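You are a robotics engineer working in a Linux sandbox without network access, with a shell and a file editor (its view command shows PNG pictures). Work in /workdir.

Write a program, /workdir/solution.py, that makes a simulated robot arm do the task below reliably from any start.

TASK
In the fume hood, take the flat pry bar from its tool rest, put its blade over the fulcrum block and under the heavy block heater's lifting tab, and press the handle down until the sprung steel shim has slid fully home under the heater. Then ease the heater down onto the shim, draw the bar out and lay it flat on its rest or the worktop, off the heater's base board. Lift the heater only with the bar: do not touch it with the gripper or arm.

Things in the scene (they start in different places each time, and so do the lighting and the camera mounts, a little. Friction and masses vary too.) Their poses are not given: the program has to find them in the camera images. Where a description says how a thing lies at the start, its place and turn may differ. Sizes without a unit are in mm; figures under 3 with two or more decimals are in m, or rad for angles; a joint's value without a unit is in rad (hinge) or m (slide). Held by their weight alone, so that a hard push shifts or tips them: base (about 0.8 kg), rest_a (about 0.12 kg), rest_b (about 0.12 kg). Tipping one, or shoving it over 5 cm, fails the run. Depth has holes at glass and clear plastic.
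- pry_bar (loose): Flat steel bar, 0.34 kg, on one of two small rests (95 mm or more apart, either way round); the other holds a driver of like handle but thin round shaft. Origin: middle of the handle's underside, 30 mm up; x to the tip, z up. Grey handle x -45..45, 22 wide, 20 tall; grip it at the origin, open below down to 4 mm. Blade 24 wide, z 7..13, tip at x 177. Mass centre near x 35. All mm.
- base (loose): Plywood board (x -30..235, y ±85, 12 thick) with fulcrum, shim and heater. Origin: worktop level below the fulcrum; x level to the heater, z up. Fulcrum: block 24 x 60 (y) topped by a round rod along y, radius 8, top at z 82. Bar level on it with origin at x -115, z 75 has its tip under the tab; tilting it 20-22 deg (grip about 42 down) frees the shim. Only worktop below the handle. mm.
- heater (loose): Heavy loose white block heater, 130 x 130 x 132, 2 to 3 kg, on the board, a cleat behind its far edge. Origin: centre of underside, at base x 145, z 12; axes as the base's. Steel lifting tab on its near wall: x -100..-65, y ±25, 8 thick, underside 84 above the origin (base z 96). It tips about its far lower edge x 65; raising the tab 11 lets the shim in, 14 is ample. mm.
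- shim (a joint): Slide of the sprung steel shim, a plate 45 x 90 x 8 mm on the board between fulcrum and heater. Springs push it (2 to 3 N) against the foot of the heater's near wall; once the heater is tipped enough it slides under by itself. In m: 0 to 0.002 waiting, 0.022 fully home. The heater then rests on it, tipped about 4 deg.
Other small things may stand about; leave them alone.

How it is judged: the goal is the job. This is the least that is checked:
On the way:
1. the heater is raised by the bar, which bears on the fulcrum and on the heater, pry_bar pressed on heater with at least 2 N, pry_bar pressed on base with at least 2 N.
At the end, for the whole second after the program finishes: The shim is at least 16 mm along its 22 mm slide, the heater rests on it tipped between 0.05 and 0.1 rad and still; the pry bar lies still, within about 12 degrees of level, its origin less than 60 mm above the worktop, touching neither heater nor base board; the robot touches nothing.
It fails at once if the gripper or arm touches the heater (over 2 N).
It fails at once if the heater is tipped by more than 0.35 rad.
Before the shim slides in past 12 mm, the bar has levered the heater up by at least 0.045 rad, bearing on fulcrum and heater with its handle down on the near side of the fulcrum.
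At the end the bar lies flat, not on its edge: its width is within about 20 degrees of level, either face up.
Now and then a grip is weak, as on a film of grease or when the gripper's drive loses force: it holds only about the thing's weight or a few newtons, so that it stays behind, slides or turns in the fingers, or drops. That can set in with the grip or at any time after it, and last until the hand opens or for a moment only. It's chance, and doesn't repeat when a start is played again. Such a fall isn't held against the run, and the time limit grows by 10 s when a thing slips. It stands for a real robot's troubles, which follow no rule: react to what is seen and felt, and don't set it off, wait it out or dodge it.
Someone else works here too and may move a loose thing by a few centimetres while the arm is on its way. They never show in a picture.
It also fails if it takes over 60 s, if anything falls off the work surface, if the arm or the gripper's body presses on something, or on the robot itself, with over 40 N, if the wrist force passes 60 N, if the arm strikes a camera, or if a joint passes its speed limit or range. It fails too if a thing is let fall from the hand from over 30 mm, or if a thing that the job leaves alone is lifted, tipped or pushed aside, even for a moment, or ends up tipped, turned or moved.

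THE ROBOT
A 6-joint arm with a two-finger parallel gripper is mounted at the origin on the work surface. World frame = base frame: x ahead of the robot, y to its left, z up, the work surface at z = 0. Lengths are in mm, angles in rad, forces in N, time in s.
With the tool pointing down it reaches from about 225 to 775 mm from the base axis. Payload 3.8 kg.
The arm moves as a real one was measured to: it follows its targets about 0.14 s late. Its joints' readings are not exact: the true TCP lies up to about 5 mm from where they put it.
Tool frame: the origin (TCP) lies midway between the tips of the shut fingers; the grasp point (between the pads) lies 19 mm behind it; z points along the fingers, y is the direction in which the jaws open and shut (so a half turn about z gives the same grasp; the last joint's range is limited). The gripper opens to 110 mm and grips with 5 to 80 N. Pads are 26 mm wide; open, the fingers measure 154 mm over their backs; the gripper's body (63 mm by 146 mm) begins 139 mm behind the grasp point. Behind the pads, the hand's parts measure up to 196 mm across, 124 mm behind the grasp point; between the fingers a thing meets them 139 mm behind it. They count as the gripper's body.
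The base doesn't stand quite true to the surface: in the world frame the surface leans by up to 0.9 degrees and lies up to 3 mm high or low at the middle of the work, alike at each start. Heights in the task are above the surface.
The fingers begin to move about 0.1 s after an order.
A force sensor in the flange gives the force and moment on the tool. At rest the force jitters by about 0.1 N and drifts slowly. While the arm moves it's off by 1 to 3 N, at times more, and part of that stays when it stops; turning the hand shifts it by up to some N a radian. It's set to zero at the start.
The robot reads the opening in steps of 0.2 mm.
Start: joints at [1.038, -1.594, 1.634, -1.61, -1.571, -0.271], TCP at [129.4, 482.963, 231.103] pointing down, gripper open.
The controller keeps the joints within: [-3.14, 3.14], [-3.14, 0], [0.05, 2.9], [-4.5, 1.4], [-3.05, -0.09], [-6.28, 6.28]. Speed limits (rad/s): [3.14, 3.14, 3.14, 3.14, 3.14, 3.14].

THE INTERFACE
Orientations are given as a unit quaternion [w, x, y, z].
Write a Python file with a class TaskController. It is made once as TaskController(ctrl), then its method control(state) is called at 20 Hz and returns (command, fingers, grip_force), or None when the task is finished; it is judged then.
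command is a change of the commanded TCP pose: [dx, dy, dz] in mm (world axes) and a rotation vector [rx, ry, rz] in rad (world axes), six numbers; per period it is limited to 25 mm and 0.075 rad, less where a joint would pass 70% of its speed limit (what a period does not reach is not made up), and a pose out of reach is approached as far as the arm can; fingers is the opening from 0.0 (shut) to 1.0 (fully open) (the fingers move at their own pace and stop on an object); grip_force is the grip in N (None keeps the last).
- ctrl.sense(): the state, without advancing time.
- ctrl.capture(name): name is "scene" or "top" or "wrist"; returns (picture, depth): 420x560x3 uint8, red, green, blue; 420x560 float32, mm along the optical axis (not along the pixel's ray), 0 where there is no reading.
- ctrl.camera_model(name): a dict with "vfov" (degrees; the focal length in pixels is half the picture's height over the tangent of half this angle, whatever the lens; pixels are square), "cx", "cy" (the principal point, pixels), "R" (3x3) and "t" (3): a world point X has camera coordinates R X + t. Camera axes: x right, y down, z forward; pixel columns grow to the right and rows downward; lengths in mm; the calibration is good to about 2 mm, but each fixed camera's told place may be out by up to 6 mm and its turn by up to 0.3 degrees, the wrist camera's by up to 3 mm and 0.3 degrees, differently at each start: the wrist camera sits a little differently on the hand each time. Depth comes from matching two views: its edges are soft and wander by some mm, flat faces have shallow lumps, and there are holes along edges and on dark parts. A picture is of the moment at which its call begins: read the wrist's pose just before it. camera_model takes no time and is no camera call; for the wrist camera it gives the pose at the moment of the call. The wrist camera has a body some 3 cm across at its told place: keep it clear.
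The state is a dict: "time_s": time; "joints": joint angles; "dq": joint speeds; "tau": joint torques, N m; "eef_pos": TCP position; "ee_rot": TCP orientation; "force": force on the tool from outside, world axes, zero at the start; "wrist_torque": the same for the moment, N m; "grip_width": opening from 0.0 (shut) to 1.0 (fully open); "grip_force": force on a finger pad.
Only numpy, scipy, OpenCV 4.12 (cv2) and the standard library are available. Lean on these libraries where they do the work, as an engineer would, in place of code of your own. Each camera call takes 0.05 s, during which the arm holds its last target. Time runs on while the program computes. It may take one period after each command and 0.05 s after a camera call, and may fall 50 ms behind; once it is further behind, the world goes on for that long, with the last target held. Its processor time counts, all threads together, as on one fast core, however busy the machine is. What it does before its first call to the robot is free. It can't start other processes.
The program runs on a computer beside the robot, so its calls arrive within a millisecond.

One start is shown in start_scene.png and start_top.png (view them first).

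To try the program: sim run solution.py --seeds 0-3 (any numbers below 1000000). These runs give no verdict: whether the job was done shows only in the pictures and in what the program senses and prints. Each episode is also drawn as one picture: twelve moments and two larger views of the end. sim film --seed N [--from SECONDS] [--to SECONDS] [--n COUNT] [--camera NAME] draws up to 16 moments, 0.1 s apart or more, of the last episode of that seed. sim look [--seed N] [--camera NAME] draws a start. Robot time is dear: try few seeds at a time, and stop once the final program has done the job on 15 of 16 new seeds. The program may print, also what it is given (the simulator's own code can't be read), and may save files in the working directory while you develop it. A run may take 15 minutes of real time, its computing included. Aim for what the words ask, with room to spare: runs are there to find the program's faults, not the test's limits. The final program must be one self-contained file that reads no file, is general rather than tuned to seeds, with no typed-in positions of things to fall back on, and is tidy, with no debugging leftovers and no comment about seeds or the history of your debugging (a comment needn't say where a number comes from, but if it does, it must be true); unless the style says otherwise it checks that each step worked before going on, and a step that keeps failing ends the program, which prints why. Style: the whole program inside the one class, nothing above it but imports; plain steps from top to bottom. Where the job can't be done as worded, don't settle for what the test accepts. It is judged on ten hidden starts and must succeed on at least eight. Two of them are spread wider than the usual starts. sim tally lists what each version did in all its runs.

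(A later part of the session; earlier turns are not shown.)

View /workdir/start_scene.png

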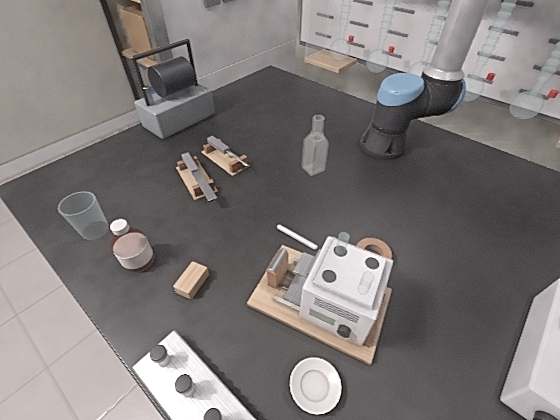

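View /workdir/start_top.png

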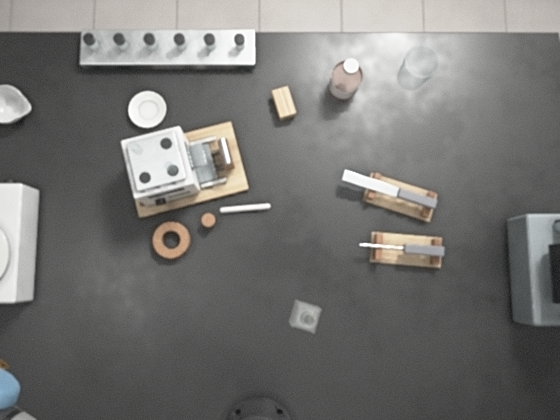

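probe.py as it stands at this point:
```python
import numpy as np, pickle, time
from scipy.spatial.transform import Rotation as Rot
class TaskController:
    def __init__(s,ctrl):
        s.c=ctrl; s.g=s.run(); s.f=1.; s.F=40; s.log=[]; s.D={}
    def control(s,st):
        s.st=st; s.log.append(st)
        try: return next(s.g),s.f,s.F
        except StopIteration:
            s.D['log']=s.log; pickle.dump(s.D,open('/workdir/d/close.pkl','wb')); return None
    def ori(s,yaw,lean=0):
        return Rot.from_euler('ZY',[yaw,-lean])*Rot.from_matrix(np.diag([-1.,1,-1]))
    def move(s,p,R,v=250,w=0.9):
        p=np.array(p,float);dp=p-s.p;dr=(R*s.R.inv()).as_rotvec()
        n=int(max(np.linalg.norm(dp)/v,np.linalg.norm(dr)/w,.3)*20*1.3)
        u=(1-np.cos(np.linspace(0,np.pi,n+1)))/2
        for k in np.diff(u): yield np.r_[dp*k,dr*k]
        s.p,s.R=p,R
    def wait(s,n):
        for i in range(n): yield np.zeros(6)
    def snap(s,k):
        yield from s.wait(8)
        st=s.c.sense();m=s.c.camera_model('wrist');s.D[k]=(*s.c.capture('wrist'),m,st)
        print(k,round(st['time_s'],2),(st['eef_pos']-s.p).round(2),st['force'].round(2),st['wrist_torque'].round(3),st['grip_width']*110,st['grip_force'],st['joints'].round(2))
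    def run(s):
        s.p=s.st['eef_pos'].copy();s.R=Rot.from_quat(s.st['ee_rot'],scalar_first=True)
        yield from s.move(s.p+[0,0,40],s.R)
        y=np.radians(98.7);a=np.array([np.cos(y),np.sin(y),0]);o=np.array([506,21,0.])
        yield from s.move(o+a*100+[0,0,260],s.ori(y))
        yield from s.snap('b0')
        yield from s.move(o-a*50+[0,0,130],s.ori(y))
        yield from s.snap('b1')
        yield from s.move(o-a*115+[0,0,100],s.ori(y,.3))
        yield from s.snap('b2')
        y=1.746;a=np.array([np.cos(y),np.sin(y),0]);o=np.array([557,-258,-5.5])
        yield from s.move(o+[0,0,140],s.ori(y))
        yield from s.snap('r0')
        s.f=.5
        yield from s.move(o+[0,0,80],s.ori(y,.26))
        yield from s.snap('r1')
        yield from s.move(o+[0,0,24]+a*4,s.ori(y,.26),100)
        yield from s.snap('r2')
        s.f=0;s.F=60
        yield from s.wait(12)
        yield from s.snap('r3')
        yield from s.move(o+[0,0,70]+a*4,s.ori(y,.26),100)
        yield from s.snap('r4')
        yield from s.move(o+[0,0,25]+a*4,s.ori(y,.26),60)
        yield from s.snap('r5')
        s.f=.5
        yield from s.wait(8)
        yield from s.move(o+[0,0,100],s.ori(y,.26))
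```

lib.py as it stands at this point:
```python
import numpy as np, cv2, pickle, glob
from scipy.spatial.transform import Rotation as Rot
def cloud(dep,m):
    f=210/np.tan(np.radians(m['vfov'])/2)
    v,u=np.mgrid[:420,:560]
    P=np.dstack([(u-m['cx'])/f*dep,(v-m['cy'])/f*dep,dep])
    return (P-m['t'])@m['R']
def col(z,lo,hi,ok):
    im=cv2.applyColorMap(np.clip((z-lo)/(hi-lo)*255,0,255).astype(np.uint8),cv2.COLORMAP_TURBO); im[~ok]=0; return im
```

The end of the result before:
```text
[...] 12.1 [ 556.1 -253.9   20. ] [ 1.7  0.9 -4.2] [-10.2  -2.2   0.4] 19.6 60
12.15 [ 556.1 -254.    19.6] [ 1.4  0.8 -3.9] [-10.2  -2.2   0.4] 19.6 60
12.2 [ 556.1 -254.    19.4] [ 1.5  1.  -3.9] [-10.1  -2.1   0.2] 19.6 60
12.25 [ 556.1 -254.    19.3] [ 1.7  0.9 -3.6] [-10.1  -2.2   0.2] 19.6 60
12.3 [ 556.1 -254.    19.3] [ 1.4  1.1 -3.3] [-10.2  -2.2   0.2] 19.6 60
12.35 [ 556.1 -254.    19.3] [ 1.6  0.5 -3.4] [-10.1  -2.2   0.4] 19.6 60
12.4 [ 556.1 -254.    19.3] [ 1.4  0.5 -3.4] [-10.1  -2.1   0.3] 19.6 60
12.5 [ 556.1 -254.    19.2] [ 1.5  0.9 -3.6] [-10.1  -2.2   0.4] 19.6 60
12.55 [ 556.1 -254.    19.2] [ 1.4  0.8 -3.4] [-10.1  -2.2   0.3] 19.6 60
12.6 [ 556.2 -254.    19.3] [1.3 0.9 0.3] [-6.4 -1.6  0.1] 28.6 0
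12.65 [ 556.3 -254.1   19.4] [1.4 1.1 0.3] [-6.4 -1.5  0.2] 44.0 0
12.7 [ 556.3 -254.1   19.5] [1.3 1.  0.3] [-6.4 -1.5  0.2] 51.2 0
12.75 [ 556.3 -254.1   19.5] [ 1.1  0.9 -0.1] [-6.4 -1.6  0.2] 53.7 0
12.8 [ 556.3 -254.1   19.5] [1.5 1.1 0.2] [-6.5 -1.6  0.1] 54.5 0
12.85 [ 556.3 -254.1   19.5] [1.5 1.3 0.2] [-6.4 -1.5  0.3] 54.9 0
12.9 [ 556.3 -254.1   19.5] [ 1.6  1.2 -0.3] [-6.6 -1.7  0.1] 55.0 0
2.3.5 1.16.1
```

```bash
cd /workdir; cat > solution.py <<'E'
import cv2
import numpy as np
from scipy.spatial.transform import Rotation


class TaskController:
    """Lever the block heater onto its shim with the pry bar, then put the bar away.

    Poses are 4x4 matrices, lengths mm. The hand frame has its origin at the TCP, x towards
    the wrist camera's side, y along the jaws and z back up the fingers, so that its axes are
    those of a bar held as planned. Steps are generators that yield one command a period and
    raise RuntimeError when their check fails.
    """

    # Upward faces (x0, x1, y0, y1, z) of each thing, in its own frame.
    BAR_FACES = [(-45, 45, -11, 11, 20), (45, 177, -12, 12, 13)]
    BASE_FACES = [(-30, 235, -85, 85, 12), (-12, 12, -30, 30, 75), (45, 76, -25, 25, 104),
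                  (80, 210, -65, 65, 132), (91, 199, -54, 54, 144)]
    REST_FACES = [(-42, -28, -28, 28, 0), (94, 108, -28, 28, 7), (-44, 112, -30, 30, -26)]

    TIP_X = 177          # bar frame
    GRIP_X = 28          # bar frame: on the handle, near the mass centre
    GRIP_DEPTH = 10      # fingertips below the handle's underside
    GRIP_FORCE = 70
    ROD_Z, ROD_RADIUS = 74, 8
    REACH = 71           # blade beyond the fulcrum; the tab spans 45 to 80
    SHIM_EDGE = 35       # base x of the waiting shim's rear edge
    PRESS_DEGREES = (18, 20, 22)
    CELL = 3             # height map
    MAP_CORNER, MAP_SHAPE = np.array([150, -570]), (234, 370)
    FLIP = np.diag([-1.0, 1.0, -1.0])
    ATTEMPTS = 6

    def __init__(self, ctrl):
        self.bar_model = self.sample(self.BAR_FACES)
        self.base_model = self.sample(self.BASE_FACES)
        self.rest_model = self.sample(self.REST_FACES)
        self.ctrl = ctrl
        self.state = ctrl.sense()
        self.target = self.hand()
        self.opening = 110
        self.table = self.base = self.bar = self.rest = self.clutter = self.in_hand = None
        self.shim_home = False
        self.steps = self.job()

    def control(self, state):
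        self.state = state
        command = next(self.steps, None)
        return None if command is None else (command, self.opening / 110, self.GRIP_FORCE)

    # ------------------------------------------------------------------ the job

    def job(self):
        for _ in range(self.ATTEMPTS):
            try:
                if self.rest is None:
                    self.survey()
                yield from self.pick_up()
                if not self.shim_home:
                    yield from self.insert()
                    yield from self.lever()
                yield from self.draw_out()
                yield from self.put_away()
                self.say("done: the heater rests on the shim and the bar is put away")
                return
            except RuntimeError as fault:
                self.say(fault)
                yield from self.let_go()
        self.say(f"giving up after {self.ATTEMPTS} attempts, for the reason above")

    def survey(self):
        """Find the worktop, the base and the bar in the top camera."""
        view = self.look("top")
        self.table = self.find_table(view)
        self.clutter = self.find_clutter(view)
        self.base, self.bar = self.find_base(view), self.find_bar(view)
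        self.require(self.base is not None, "the heater and its board are not in sight")
        self.require(self.bar is not None, "the pry bar is not in sight")
        self.rest = self.bar

    def pick_up(self):
        """Find the bar from close by, wherever it lies, and grip its handle."""
        for _ in range(4):
            yield from self.travel(self.level(self.bar) @ self.pose(50, 0, 125))
            view = self.look("wrist")
            seen = self.find_bar(view)
            if seen is None:
                yield from self.search_from_top()
                continue
            turned = seen[:3, 0] @ self.bar[:3, 0] < 0.9
            self.bar = seen
            if turned:
                continue
            grip = self.choose_grip(view)
            self.opening = 54
            yield from self.move(self.bar @ grip @ self.pose(z=45), 220)
            yield from self.settle()
            seen, match = self.fit(self.look("wrist"), self.bar, self.bar_model, pitch=True)
            if match > 0.6 and self.distance(seen, self.bar) < 6:
                self.bar = seen
                break
        else:
            raise RuntimeError("the bar could not be located")
        arrived = yield from self.move(self.bar @ grip, 60, limit=8)
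        self.require(arrived, "the fingers met something on the way down")
        yield from self.settle()
        yield from self.fingers(0)
        self.in_hand = np.linalg.inv(grip)
        self.require(15 < self.width() < 27, "the fingers did not close on the handle")
        self.measure_grip()
        if not self.under_tab():
            for rise, speed in ((10, 40), (50, 120)):
                yield from self.carry(self.pose(z=rise) @ self.bar, speed)
            yield from self.settle()
            self.measure_grip()

    def search_from_top(self):
        """Swing the arm out of the top camera's way and look for the bar there."""
        yield from self.travel(self.table @ self.pose(280, -330, 260, yaw=np.pi / 2))
        seen = self.find_bar(self.look("top"))
        self.require(seen is not None, "the pry bar is not in sight")
        self.bar = seen

    def insert(self):
        """Bring the blade over the fulcrum and under the tab, and seat it on the rod."""
        if not self.under_tab():
            yield from self.line_up()
        arrived = yield from self.carry(self.on_fulcrum(0, gap=4), 45, limit=6)
        self.require(arrived, "the blade met something on its way under the tab")
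        yield from self.settle()
        self.measure_grip()
        arrived = yield from self.carry(self.on_fulcrum(0, gap=-4), 7, limit=3)
        self.require(not arrived, "the blade did not meet the fulcrum")
        self.base = self.base @ self.pose(z=self.bar_in_base()[2, 3] - 75)

    def line_up(self):
        """Locate the base with the wrist camera and hold the blade level before the tab."""
        for _ in range(3):
            seen = self.find_base(self.look("top"))
            if seen is not None:
                self.base = seen
            viewpoint = self.base @ self.pose(-160, 0, 100, tilt=0.3)
            lifted = self.level(self.held_bar())
            lifted[2, 3] = viewpoint[2, 3]
            yield from self.carry(lifted, 150)
            yield from self.carry(viewpoint, 220)
            yield from self.settle()
            seen, match = self.fit(self.look("wrist"), self.base, self.base_model, step=8)
            if match < 0.6:
                continue
            self.base = seen
            self.measure_grip()
            yield from self.carry(self.on_fulcrum(0, gap=6, reach=30), 100)
            yield from self.settle()
            seen, match = self.fit(self.look("wrist"), self.base, self.base_model)
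            if match > 0.6 and self.distance(seen, self.base) < 4:
                yield from self.carry(self.on_fulcrum(0, gap=4, reach=36), 45)
                return
        raise RuntimeError("the base could not be located")

    def lever(self):
        """Press the handle down until the shim is seen home, then ease the heater onto it."""
        angle = 0
        for degrees in self.PRESS_DEGREES:
            yield from self.rock(angle, np.radians(degrees))
            angle = np.radians(degrees)
            yield from self.settle(8)
            self.shim_home = self.shim_travel(self.look("wrist")) > 19
            if self.shim_home:
                break
        self.require(self.shim_home, "the shim did not slide home")
        yield from self.rock(angle, 0.1)

    def draw_out(self):
        """Take the blade off the fulcrum and back from under the tab."""
        if not self.under_tab():
            return
        yield from self.settle()
        self.measure_grip()
        reach = (self.bar_in_base() @ [self.TIP_X, 0, 10, 1])[0]
        yield from self.carry(self.on_fulcrum(0.03, gap=7, reach=reach), 50)
        arrived = yield from self.carry(self.on_fulcrum(0.03, gap=7, reach=25), 70, limit=8)
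        self.require(arrived, "the blade caught on its way out")
        yield from self.carry(self.on_fulcrum(0, gap=25, reach=-25), 120)

    def put_away(self):
        """Lay the bar on its rest (failing that, on the worktop) and check how it lies."""
        above = self.level(self.rest)
        above[2, 3] = max(self.held_bar()[2, 3], above[2, 3] + 60)
        yield from self.carry(above, 220)
        yield from self.settle()
        rest, match = self.fit(self.look("wrist"), self.level(self.rest), self.rest_model, step=16)
        self.measure_grip()
        yield from self.lay_down(rest if match > 0.6 else self.free_spot())
        yield from self.travel(self.level(self.bar) @ self.pose(50, 0, 125))
        seen = self.find_bar(self.look("wrist"))
        self.require(seen is not None, "the bar is not lying flat where it was put")
        self.bar = seen
        on_table = np.linalg.inv(self.table) @ seen
        self.require(on_table[2, 2] > 0.99 and on_table[2, 3] < 45, "the bar does not lie level")

    def lay_down(self, place):
        """Lower the bar over the place until something bears it, and open the hand."""
        over = place.copy()
        over[2, 3] = max(self.held_bar()[2, 3] - 20, place[2, 3] + 25)
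        yield from self.carry(over, 200, watch=False)
        clear = yield from self.carry(place @ self.pose(z=4), 90, limit=8, watch=False)
        yield from self.settle()
        if clear:
            yield from self.carry(place @ self.pose(z=-5), 9, limit=3, watch=False)
        yield from self.settle()
        yield from self.release()

    def let_go(self):
        """After a failed step: get the bar supported, if it is still held, and open the hand."""
        yield from self.settle()
        if self.in_hand is None:
            return
        if self.width() > 10:
            self.locate_in_hand()
            if self.under_tab():
                bar = self.bar_in_base()
                reach = self.TIP_X - np.linalg.solve(bar, [0, 0, self.ROD_Z, 1])[0]
                angle = 0.24 if self.shim_home else 0.11
                support = self.on_fulcrum(angle, reach=reach - self.ROD_RADIUS * angle)
                yield from self.carry(support, 30, limit=20, watch=False)
                yield from self.settle()
            else:
                yield from self.lay_down(self.free_spot())
                return
        yield from self.release()

    def release(self):
        self.bar, self.in_hand = self.held_bar(), None
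        yield from self.fingers(50)

    # ------------------------------------------------------------------ the bar in the hand

    def held_bar(self):
        return self.hand() @ self.in_hand

    def bar_in_base(self):
        return np.linalg.inv(self.base) @ self.held_bar()

    def under_tab(self):
        x, y, z, _ = self.bar_in_base() @ [self.TIP_X, 0, 10, 1]
        return 48 < x < 90 and abs(y) < 30 and 60 < z < 118

    def on_fulcrum(self, angle, gap=0, reach=REACH):
        """The bar's pose when rolled handle-down on the rod by the angle, the gap above it."""
        back = self.TIP_X - reach - self.ROD_RADIUS * angle
        return (self.base @ self.pose(z=self.ROD_Z, tilt=angle)
                @ self.pose(-back, 0, self.ROD_RADIUS - 7 + gap))

    def choose_grip(self, view):
        """The hand's pose in the bar frame: as deep as what lies beside the handle allows."""
        points = self.apply(np.linalg.inv(self.bar), self.cloud(view))
        beside = points[(abs(abs(points[:, 1]) - 29) < 7) & (points[:, 2] < 70)]
        for x in (self.GRIP_X, 12, -4):
            floor = beside[abs(beside[:, 0] - x) < 16, 2]
            z = max(-self.GRIP_DEPTH, np.percentile(floor, 90) + 4) if len(floor) else 4
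            if z < 9:
                return self.pose(x, 0, z)
        raise RuntimeError("there is no room for the fingers beside the handle")

    def locate_in_hand(self):
        """Measure how the bar sits between the pads; False if it is not seen there."""
        view = self.look("wrist")
        hand = view["hand"]
        inside = self.bar_model[0][::4]
        guesses = [hand @ self.pose(z=z, tilt=tilt) @ self.pose(self.in_hand[0, 3], self.in_hand[1, 3], -10)
                   for tilt in np.arange(-1.0, 0.5, 0.04) for z in range(-6, 60, 4)]
        gaps = self.gap(view, np.array([self.apply(guess, inside) for guess in guesses]))
        best = guesses[np.argmax((abs(gaps) < view["tolerance"]).sum(axis=1))]
        bar, match = self.fit(view, best, self.bar_model, pitch=True)
        if match > 0.5:
            self.in_hand = np.linalg.inv(hand) @ bar
        return match > 0.5

    def measure_grip(self):
        """Refresh the bar's pose in the hand, which must not have changed by much."""
        view = self.look("wrist")
        expected = view["hand"] @ self.in_hand
        bar, match = self.fit(view, expected, self.bar_model, step=2, pitch=True)
        self.require(match > 0.5 and self.distance(bar, expected) < 7, "the bar slipped in the fingers")
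        self.in_hand = np.linalg.inv(view["hand"]) @ bar

    def check_grip(self):
        """A quick look to see that the blade is still where the hand should be holding it."""
        view = self.look("wrist")
        blade = np.array([(x, y, 13) for x in range(55, 115, 4) for y in (-5, 0, 5)])
        gaps = self.gap(view, self.apply(view["hand"] @ self.in_hand, blade))
        self.require(np.mean(abs(gaps) < 5) > 0.5, "the bar slipped in the fingers")

    # ------------------------------------------------------------------ motion

    def hand(self):
        hand = np.eye(4)
        hand[:3, :3] = Rotation.from_quat(self.state["ee_rot"], scalar_first=True).as_matrix() @ self.FLIP
        hand[:3, 3] = self.state["eef_pos"]
        return hand

    def width(self):
        return self.state["grip_width"] * 110

    def command(self, target):
        turn = Rotation.from_matrix(target[:3, :3] @ self.target[:3, :3].T).as_rotvec()
        shift = target[:3, 3] - self.target[:3, 3]
        self.target = target
        return np.r_[shift, turn]

    def follow(self, path, seconds, limit, watch):
        """Run along path(0..1); stop and return False if the force changes by the limit."""
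        force = np.array(self.state["force"])
        periods = max(int(np.ceil(seconds * 20)), 4)
        ramp = np.minimum(np.minimum(np.arange(periods), np.arange(periods)[::-1]) + 1, 6)
        for k, share in enumerate(np.cumsum(ramp) / ramp.sum()):
            yield self.command(path(share))
            if np.linalg.norm(self.state["force"] - force) > limit:
                yield self.command(self.hand())
                return False
            if watch:
                self.require(self.width() > 10, "the bar dropped out of the fingers")
                if k % 5 == 4:
                    self.check_grip()
        return True

    def move(self, goal, speed, limit=25, watch=False):
        """Move the hand in a straight line, turning it without winding up the wrist."""
        start = self.target
        a, b = self.angles(start), self.angles(goal)
        seconds = 0.25 + max(np.linalg.norm(goal[:3, 3] - start[:3, 3]) / speed,
                             np.linalg.norm(b - a) / min(0.9, speed / 150))

        def path(share):
            pose = np.eye(4)
            pose[:3, :3] = Rotation.from_euler("ZYX", a + share * (b - a)).as_matrix()
            pose[:3, 3] = start[:3, 3] + share * (goal[:3, 3] - start[:3, 3])
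            return pose

        return (yield from self.follow(path, seconds, limit, watch))

    def carry(self, bar_goal, speed, limit=None, watch=True):
        """Move the held bar to a pose. Without a limit of its own, any contact is a fault."""
        goal = bar_goal @ np.linalg.inv(self.in_hand)
        arrived = yield from self.move(goal, speed, limit or 20, watch)
        self.require(arrived or limit or not watch, "the bar ran into something")
        return arrived

    def rock(self, start, end):
        """Roll the bar on the fulcrum from one angle to another."""
        grip = np.linalg.inv(self.in_hand)
        arrived = yield from self.follow(lambda share: self.on_fulcrum(start + share * (end - start)) @ grip,
                                         0.25 + abs(end - start) / 0.2, 35, True)
        self.require(arrived, "the lever took too much force")

    def travel(self, goal):
        """Take the empty hand to a viewpoint: up, across above everything, and down."""
        far = np.linalg.norm(goal[:2, 3] - self.target[:2, 3]) > 100
        height = max(goal[2, 3], 250 if far else 0)
        up, over = self.target.copy(), goal.copy()
        up[2, 3] = over[2, 3] = height
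        if height > self.target[2, 3] + 25:
            yield from self.move(up, 250)
        self.opening = 110
        if far:
            yield from self.move(over, 400)
        yield from self.move(goal, 300)
        yield from self.settle()

    def settle(self, periods=5):
        for _ in range(periods):
            yield np.zeros(6)

    def fingers(self, opening):
        self.opening = opening
        yield from self.settle(10)

    # ------------------------------------------------------------------ vision

    def look(self, name):
        """A depth picture with its camera model and the hand's pose at that moment."""
        self.state = self.ctrl.sense()
        view = dict(self.ctrl.camera_model(name), hand=self.hand())
        view["depth"] = cv2.medianBlur(self.ctrl.capture(name)[1], 3)
        view["focal"] = len(view["depth"]) / 2 / np.tan(np.radians(view["vfov"]) / 2)
        view["eye"] = -view["R"].T @ view["t"]
        view["tolerance"] = 3.5 if name == "wrist" else 5
        return view

    def cloud(self, view, holes_at=None):
        """The world points of a view; or, with holes_at, its holes put at that height."""
        v, u = np.nonzero((view["depth"] > 0) == (holes_at is None))
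        rays = np.c_[u - view["cx"], v - view["cy"], np.full(len(u), view["focal"])] / view["focal"] @ view["R"]
        depth = view["depth"][v, u] if holes_at is None else (holes_at - view["eye"][2]) / rays[:, 2]
        return view["eye"] + rays * depth[:, None]

    def gap(self, view, points):
        """How far behind each world point the camera sees a surface; NaN without a reading."""
        local = points @ view["R"].T + view["t"]
        z = np.maximum(local[..., 2], 1)
        u = np.rint(local[..., 0] / z * view["focal"] + view["cx"]).astype(int)
        v = np.rint(local[..., 1] / z * view["focal"] + view["cy"]).astype(int)
        rows, columns = view["depth"].shape
        depth = view["depth"][v.clip(0, rows - 1), u.clip(0, columns - 1)]
        return np.where((u >= 0) & (u < columns) & (v >= 0) & (v < rows) & (depth > 0), depth - z, np.nan)

    def sample(self, faces):
        """Points on the faces, and points level with them just outside their edges."""
        rng = np.random.default_rng(0)
        inside, outside = [], []
        for x0, x1, y0, y1, z in faces:
            def spread(n):
                return rng.uniform([x0, y0, z], [x1, y1, z], (n, 3))
            inside.append(spread(60))
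            for axis, edge, out in ((0, x0, -1), (0, x1, 1), (1, y0, -1), (1, y1, 1)):
                for points, sign in ((inside, -out), (outside, out)):
                    points.append(spread(24))
                    points[-1][:, axis] = edge + sign * np.linspace(0.2, 5, 24)
        return np.vstack(inside), np.vstack(outside)

    def fit(self, view, pose, model, step=4, pitch=False):
        """Refine a model's pose in a view. Returns it and the match, 1 at best.

        A face point scores where the camera sees a surface at it, a point outside where the
        camera sees past it; the opposite counts against, and hidden points count for nothing.
        """
        inside, outside = model
        points, sign = np.vstack(model), np.r_[np.ones(len(inside)), -np.ones(len(outside))]
        centre = inside.mean(axis=0)
        grid = np.mgrid[-2:3, -2:3, -2:3].reshape(3, -1).T
        grid = grid[np.argsort(abs(grid).sum(axis=1), kind="stable")]
        while step >= 0.5:
            pose = self.fit_height(view, pose, inside, pitch)
            shifts = np.array([self.pose(x, y, yaw=a / 100) for x, y, a in grid * step])
            poses = pose @ self.pose(*centre) @ shifts @ self.pose(*-centre)
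            gaps = self.gap(view, points @ poses[:, :3, :3].transpose(0, 2, 1) + poses[:, None, :3, 3])
            votes = ((abs(gaps) <= view["tolerance"]) * 1.0 - (gaps > view["tolerance"])) * sign
            best = np.argmax(votes.sum(axis=1))
            pose, step = poses[best], step / 2
        on_faces, around = votes[best, :len(inside)], votes[best, len(inside):]
        return pose, min(part.sum() / max(abs(part).sum(), 0.2 * len(part)) for part in (on_faces, around))

    def fit_height(self, view, pose, inside, pitch):
        """Shift a pose along its z, and tilt it if asked, onto the surface that is seen."""
        world = self.apply(pose, inside)
        rays = world - view["eye"]
        rise = self.gap(view, world) * (rays @ pose[:3, 2]) / (rays @ view["R"][2])
        offset = slope = 0
        for gate in (12, 5, 2.5):
            near = abs(rise - offset - slope * inside[:, 0]) < gate
            if near.sum() < 20:
                break
            if pitch and gate < 12:
                slope = np.polyfit(inside[near, 0], rise[near], 1)[0]
            offset = np.median(rise[near] - slope * inside[near, 0])
        return pose @ self.pose(z=offset, tilt=np.arctan(slope))

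    def find_table(self, view):
        """The frame whose xy plane is the worktop."""
        points = self.cloud(view)[::7]
        plane = np.zeros(3)
        design = np.c_[points[:, :2], np.ones(len(points))]
        for gate in (20, 8, 5, 4):
            near = abs(design @ plane - points[:, 2]) < gate
            plane = np.linalg.lstsq(design[near], points[near, 2], rcond=None)[0]
        table = self.pose(z=plane[2])
        table[:3, :3] = Rotation.from_rotvec([plane[1], -plane[0], 0]).as_matrix()
        return table

    def height_map(self, points, ceiling):
        """Heights above the worktop on a grid, x down the rows, up to a ceiling."""
        points = self.apply(np.linalg.inv(self.table), points)
        cells = np.rint((points[:, :2] - self.MAP_CORNER) / self.CELL).astype(int)
        keep = ((cells >= 0) & (cells < self.MAP_SHAPE)).all(axis=1) & (points[:, 2] < ceiling)
        heights = np.zeros(self.MAP_SHAPE, np.float32)
        np.maximum.at(heights, tuple(cells[keep].T), points[keep, 2].astype(np.float32))
        return cv2.morphologyEx(heights, cv2.MORPH_CLOSE, np.ones((3, 3), np.uint8))

    def stencil(self, yaw, x0, x1, y0, y1):
        """A rectangle turned by yaw, as a kernel for the height map."""
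        x, y = np.mgrid[-65:66, -65:66] * self.CELL
        along, across = x * np.cos(yaw) + y * np.sin(yaw), y * np.cos(yaw) - x * np.sin(yaw)
        return ((along >= x0) & (along <= x1) & (across >= y0) & (across <= y1)).astype(np.float32)

    def find_base(self, view):
        """The base's pose, from the heater's square top; None if it is not seen."""
        heights = self.height_map(self.cloud(view), 170)
        contours, _ = cv2.findContours((heights > 122).astype(np.uint8), cv2.RETR_EXTERNAL,
                                       cv2.CHAIN_APPROX_SIMPLE)
        fits = []
        for contour in contours:
            centre, sides, degrees = cv2.minAreaRect(contour)
            if not all(105 < side * self.CELL < 160 for side in sides):
                continue
            x, y = self.MAP_CORNER + np.array(centre[::-1]) * self.CELL
            for quarter in range(4):
                heater = self.table @ self.pose(x, y, yaw=np.radians(90 * quarter - degrees))
                fits.append(self.fit(view, heater @ self.pose(-145), self.base_model))
        return self.best(fits, 0.35)

    def find_bar(self, view):
        """The bar's pose, from the long ridges of the height map; None if it is not seen."""
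        heights = self.height_map(self.cloud(view), 120)
        disc = cv2.getStructuringElement(cv2.MORPH_ELLIPSE, (17, 17))
        ridges = (cv2.morphologyEx(heights, cv2.MORPH_TOPHAT, disc) > 7).astype(np.float32)
        peaks = []
        for yaw in np.radians(np.arange(0, 180, 5)):
            kernel = 1.5 * self.stencil(yaw, -111, 111, -12, 12) - 0.5 * self.stencil(yaw, -125, 125, -27, 27)
            _, score, _, cell = cv2.minMaxLoc(cv2.filter2D(ridges, -1, kernel[20:-20, 20:-20]))
            peaks.append((score, yaw, cell[::-1]))
        fits = [] if self.bar is None else [self.fit(view, self.bar, self.bar_model, pitch=True)]
        along = np.arange(-30, 160, self.CELL)
        for _, ridge_yaw, cell in sorted(peaks, reverse=True)[:3]:
            for yaw in (ridge_yaw, ridge_yaw + np.pi):
                axis = np.array([np.cos(yaw), np.sin(yaw)])
                origin = np.array(cell) - 66 * axis / self.CELL
                cells = np.rint(origin + np.outer(along / self.CELL, axis)).astype(int)
                tops = heights[tuple(cells.clip(0, np.array(self.MAP_SHAPE) - 1).T)]
                slope, z = siegelslopes(tops - np.where(along < 45, 20, 13), along)
                guess = self.pose(*(self.MAP_CORNER + origin * self.CELL), z, yaw, np.arctan(slope))
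                fits.append(self.fit(view, self.table @ guess, self.bar_model, step=8, pitch=True))
        return self.best(fits, 0.4)

    def find_clutter(self, view):
        """Map of where the worktop is not bare, glass (holes in the depth) included."""
        bare = self.height_map(self.cloud(view) + [0, 0, 20], 26.5) > 0
        raised = self.height_map(self.cloud(view), 400) > 7
        return cv2.medianBlur((raised | ~bare).astype(np.uint8), 3)

    def free_spot(self):
        """The nearest pose on bare worktop for the held bar, with the fingertips just down."""
        bar = np.linalg.inv(self.table) @ self.held_bar()
        yaw = self.angles(bar)[0]
        clutter = self.clutter.copy()
        board = self.apply(np.linalg.inv(self.table) @ self.base,
                           np.array([(-35, -90, 0), (240, -90, 0), (240, 90, 0), (-35, 90, 0)]))
        cv2.fillConvexPoly(clutter, ((board[:, :2] - self.MAP_CORNER) / self.CELL)[:, ::-1].astype(np.int32), 1)
        footprint = np.maximum(self.stencil(yaw, -60, 192, -26, 26), self.stencil(yaw, -15, 60, -55, 55))
        free = cv2.filter2D(clutter.astype(np.float32), -1, footprint) < 0.5
        spots = np.argwhere(free) * self.CELL + self.MAP_CORNER
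        spots = spots[abs(np.linalg.norm(spots, axis=1) - 520) < 190]
        if not len(spots):
            return self.level(self.rest)
        x, y = spots[np.argmin(np.linalg.norm(spots - bar[:2, 3], axis=1))]
        return self.table @ self.pose(x, y, max(0, 4 - np.linalg.inv(self.in_hand)[2, 3]), yaw)

    def shim_travel(self, view):
        """How far the shim has slid, from where the bare board ends behind it."""
        points = self.apply(np.linalg.inv(self.base), self.cloud(view))
        x, y, z = points.T
        lane = (x > 20) & (x < 75) & (abs(y) > 28) & (abs(y) < 42) & (abs(z - 16) < 9)
        x, raised = x[lane], z[lane] > 16
        if raised.sum() < 20:
            return 0
        edges = np.arange(25, 70, 0.5)
        return edges[np.argmax([np.sum((x > edge) == raised) for edge in edges])] - self.SHIM_EDGE

    # ------------------------------------------------------------------ small helpers

    @staticmethod
    def pose(x=0.0, y=0.0, z=0.0, yaw=0.0, tilt=0.0):
        """A pose turned by yaw about z, its x axis then raised by tilt."""
        cy, sy, ct, st = np.cos(yaw), np.sin(yaw), np.cos(tilt), np.sin(tilt)
        return np.array([[cy * ct, -sy, -cy * st, x], [sy * ct, cy, -sy * st, y], [st, 0, ct, z], [0, 0, 0, 1]])

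    @staticmethod
    def apply(pose, points):
        return points @ pose[:3, :3].T + pose[:3, 3]

    @staticmethod
    def angles(pose):
        """Yaw, pitch and roll, the yaw in the turn that keeps the last joint in its range."""
        angles = Rotation.from_matrix(pose[:3, :3]).as_euler("ZYX")
        angles[0] = (angles[0] + np.pi / 2) % (2 * np.pi) - np.pi / 2
        return angles

    def level(self, pose):
        """The same place and heading, parallel to the worktop."""
        local = np.linalg.inv(self.table) @ pose
        return self.table @ self.pose(*local[:3, 3], yaw=self.angles(local)[0])

    def distance(self, a, b):
        """How far two poses put the first 100 mm of their x axis apart."""
        ends = np.array([(0, 0, 0), (100, 0, 0)])
        return np.linalg.norm(self.apply(a, ends) - self.apply(b, ends), axis=1).max()

    @staticmethod
    def best(fits, least):
        pose, match = max(fits, key=lambda fit: fit[1], default=(None, 0))
        return pose if match > least else None

    @staticmethod
    def require(condition, fault):
        if not condition:
            raise RuntimeError(fault)

    def say(self, text):
        print(f"{self.state['time_s']:5.1f} s: {text}")
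E
sed -i 's/^from scipy.spatial.transform import Rotation/&\nfrom scipy.stats import siegelslopes/' solution.py
cat > off.py <<'E'
from lib import *
import time
from solution import TaskController as T
np.set_printoptions(precision=2,suppress=True,linewidth=200)
class C:
    def __init__(s,st): s.st=st
    def sense(s): return s.st
    def camera_model(s,n): return s.v[2]
    def capture(s,n): return s.v[:2]
def show(t,p): return None if p is None else np.r_[(np.linalg.inv(t.table)@p)[:3,3],np.degrees(t.angles(np.linalg.inv(t.table)@p))]
def mk(D):
    c=C(D['st']);t=T(c);c.v=D['top']
    ob=t.best
    t.best=lambda f,l:(print('  matches',np.array([x[1] for x in f])),ob(f,l))[1]
    t0=time.process_time();t.survey();print(time.process_time()-t0,show(t,t.base),show(t,t.bar));return c,t
if __name__=='__main__':
  cl=[]
  for f in sorted(glob.glob('d/p_*'))[::-1]:
    c,t=mk(pickle.load(open(f,'rb')));cl.append(t.clutter*255)
  cv2.imwrite('m.png',np.hstack(cl))
  D=pickle.load(open('d/close.pkl','rb'))
  for k in D:
    if k=='log':continue
    c.v=D[k];c.st=D[k][3];v=t.look('wrist');t0=time.process_time()
    if k[0]=='b':
        for off in [(0,0,0,0),(15,-15,4,.1),(-12,10,-4,-.1)]:
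            p,m=t.fit(v,t.base@t.pose(*off),t.base_model,step=8);print(k,show(t,p),m)
        t.base=p;print('shim',t.shim_travel(v))
    elif k in('r0','r1','r2'):
        p=t.find_bar(v);print(k,show(t,p));t.bar=p;print(t.choose_grip(v)[:3,3]);p,m=t.fit(v,t.level(p),t.rest_model,16);print('rest',show(t,p),m)
    else:
        t.in_hand=t.pose(-5,0,5);print(k,t.locate_in_hand(),t.in_hand[:3,3],np.degrees(t.angles(t.in_hand)))
        for off in [(0,0,0,0),(25,-25,3,.1),(-25,20,-3,-.1)]:
            p,m=t.fit(v,t.level(t.rest)@t.pose(*off),t.rest_model,16);print('rest',show(t,p),m)
    print(time.process_time()-t0)
E
OMP_NUM_THREADS=1 python3 off.py
```

View /workdir/m.png

```text
  matches [-0.31  0.33 -0.22 -0.28]
  matches [-0.04 -0.11  0.31  0.3   0.21  0.21]
Traceback (most recent call last):
  File "/workdir/off.py", line 19, in <module>
    c,t=mk(pickle.load(open(f,'rb')));cl.append(t.clutter*255)
        ~~^^^^^^^^^^^^^^^^^^^^^^^^^^^
  File "/workdir/off.py", line 15, in mk
    t0=time.process_time();t.survey();print(time.process_time()-t0,show(t,t.base),show(t,t.bar));return c,t
                           ~~~~~~~~^^
  File "/workdir/solution.py", line 78, in survey
    self.require(self.base is not None, "the heater and its board are not in sight")
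    ~~~~~~~~~~~~^^^^^^^^^^^^^^^^^^^^^^^^^^^^^^^^^^^^^^^^^^^^^^^^^^^^^^^^^^^^^^^^^^^^
  File "/workdir/solution.py", line 597, in require
    raise RuntimeError(fault)
RuntimeError: the heater and its board are not in sight
```

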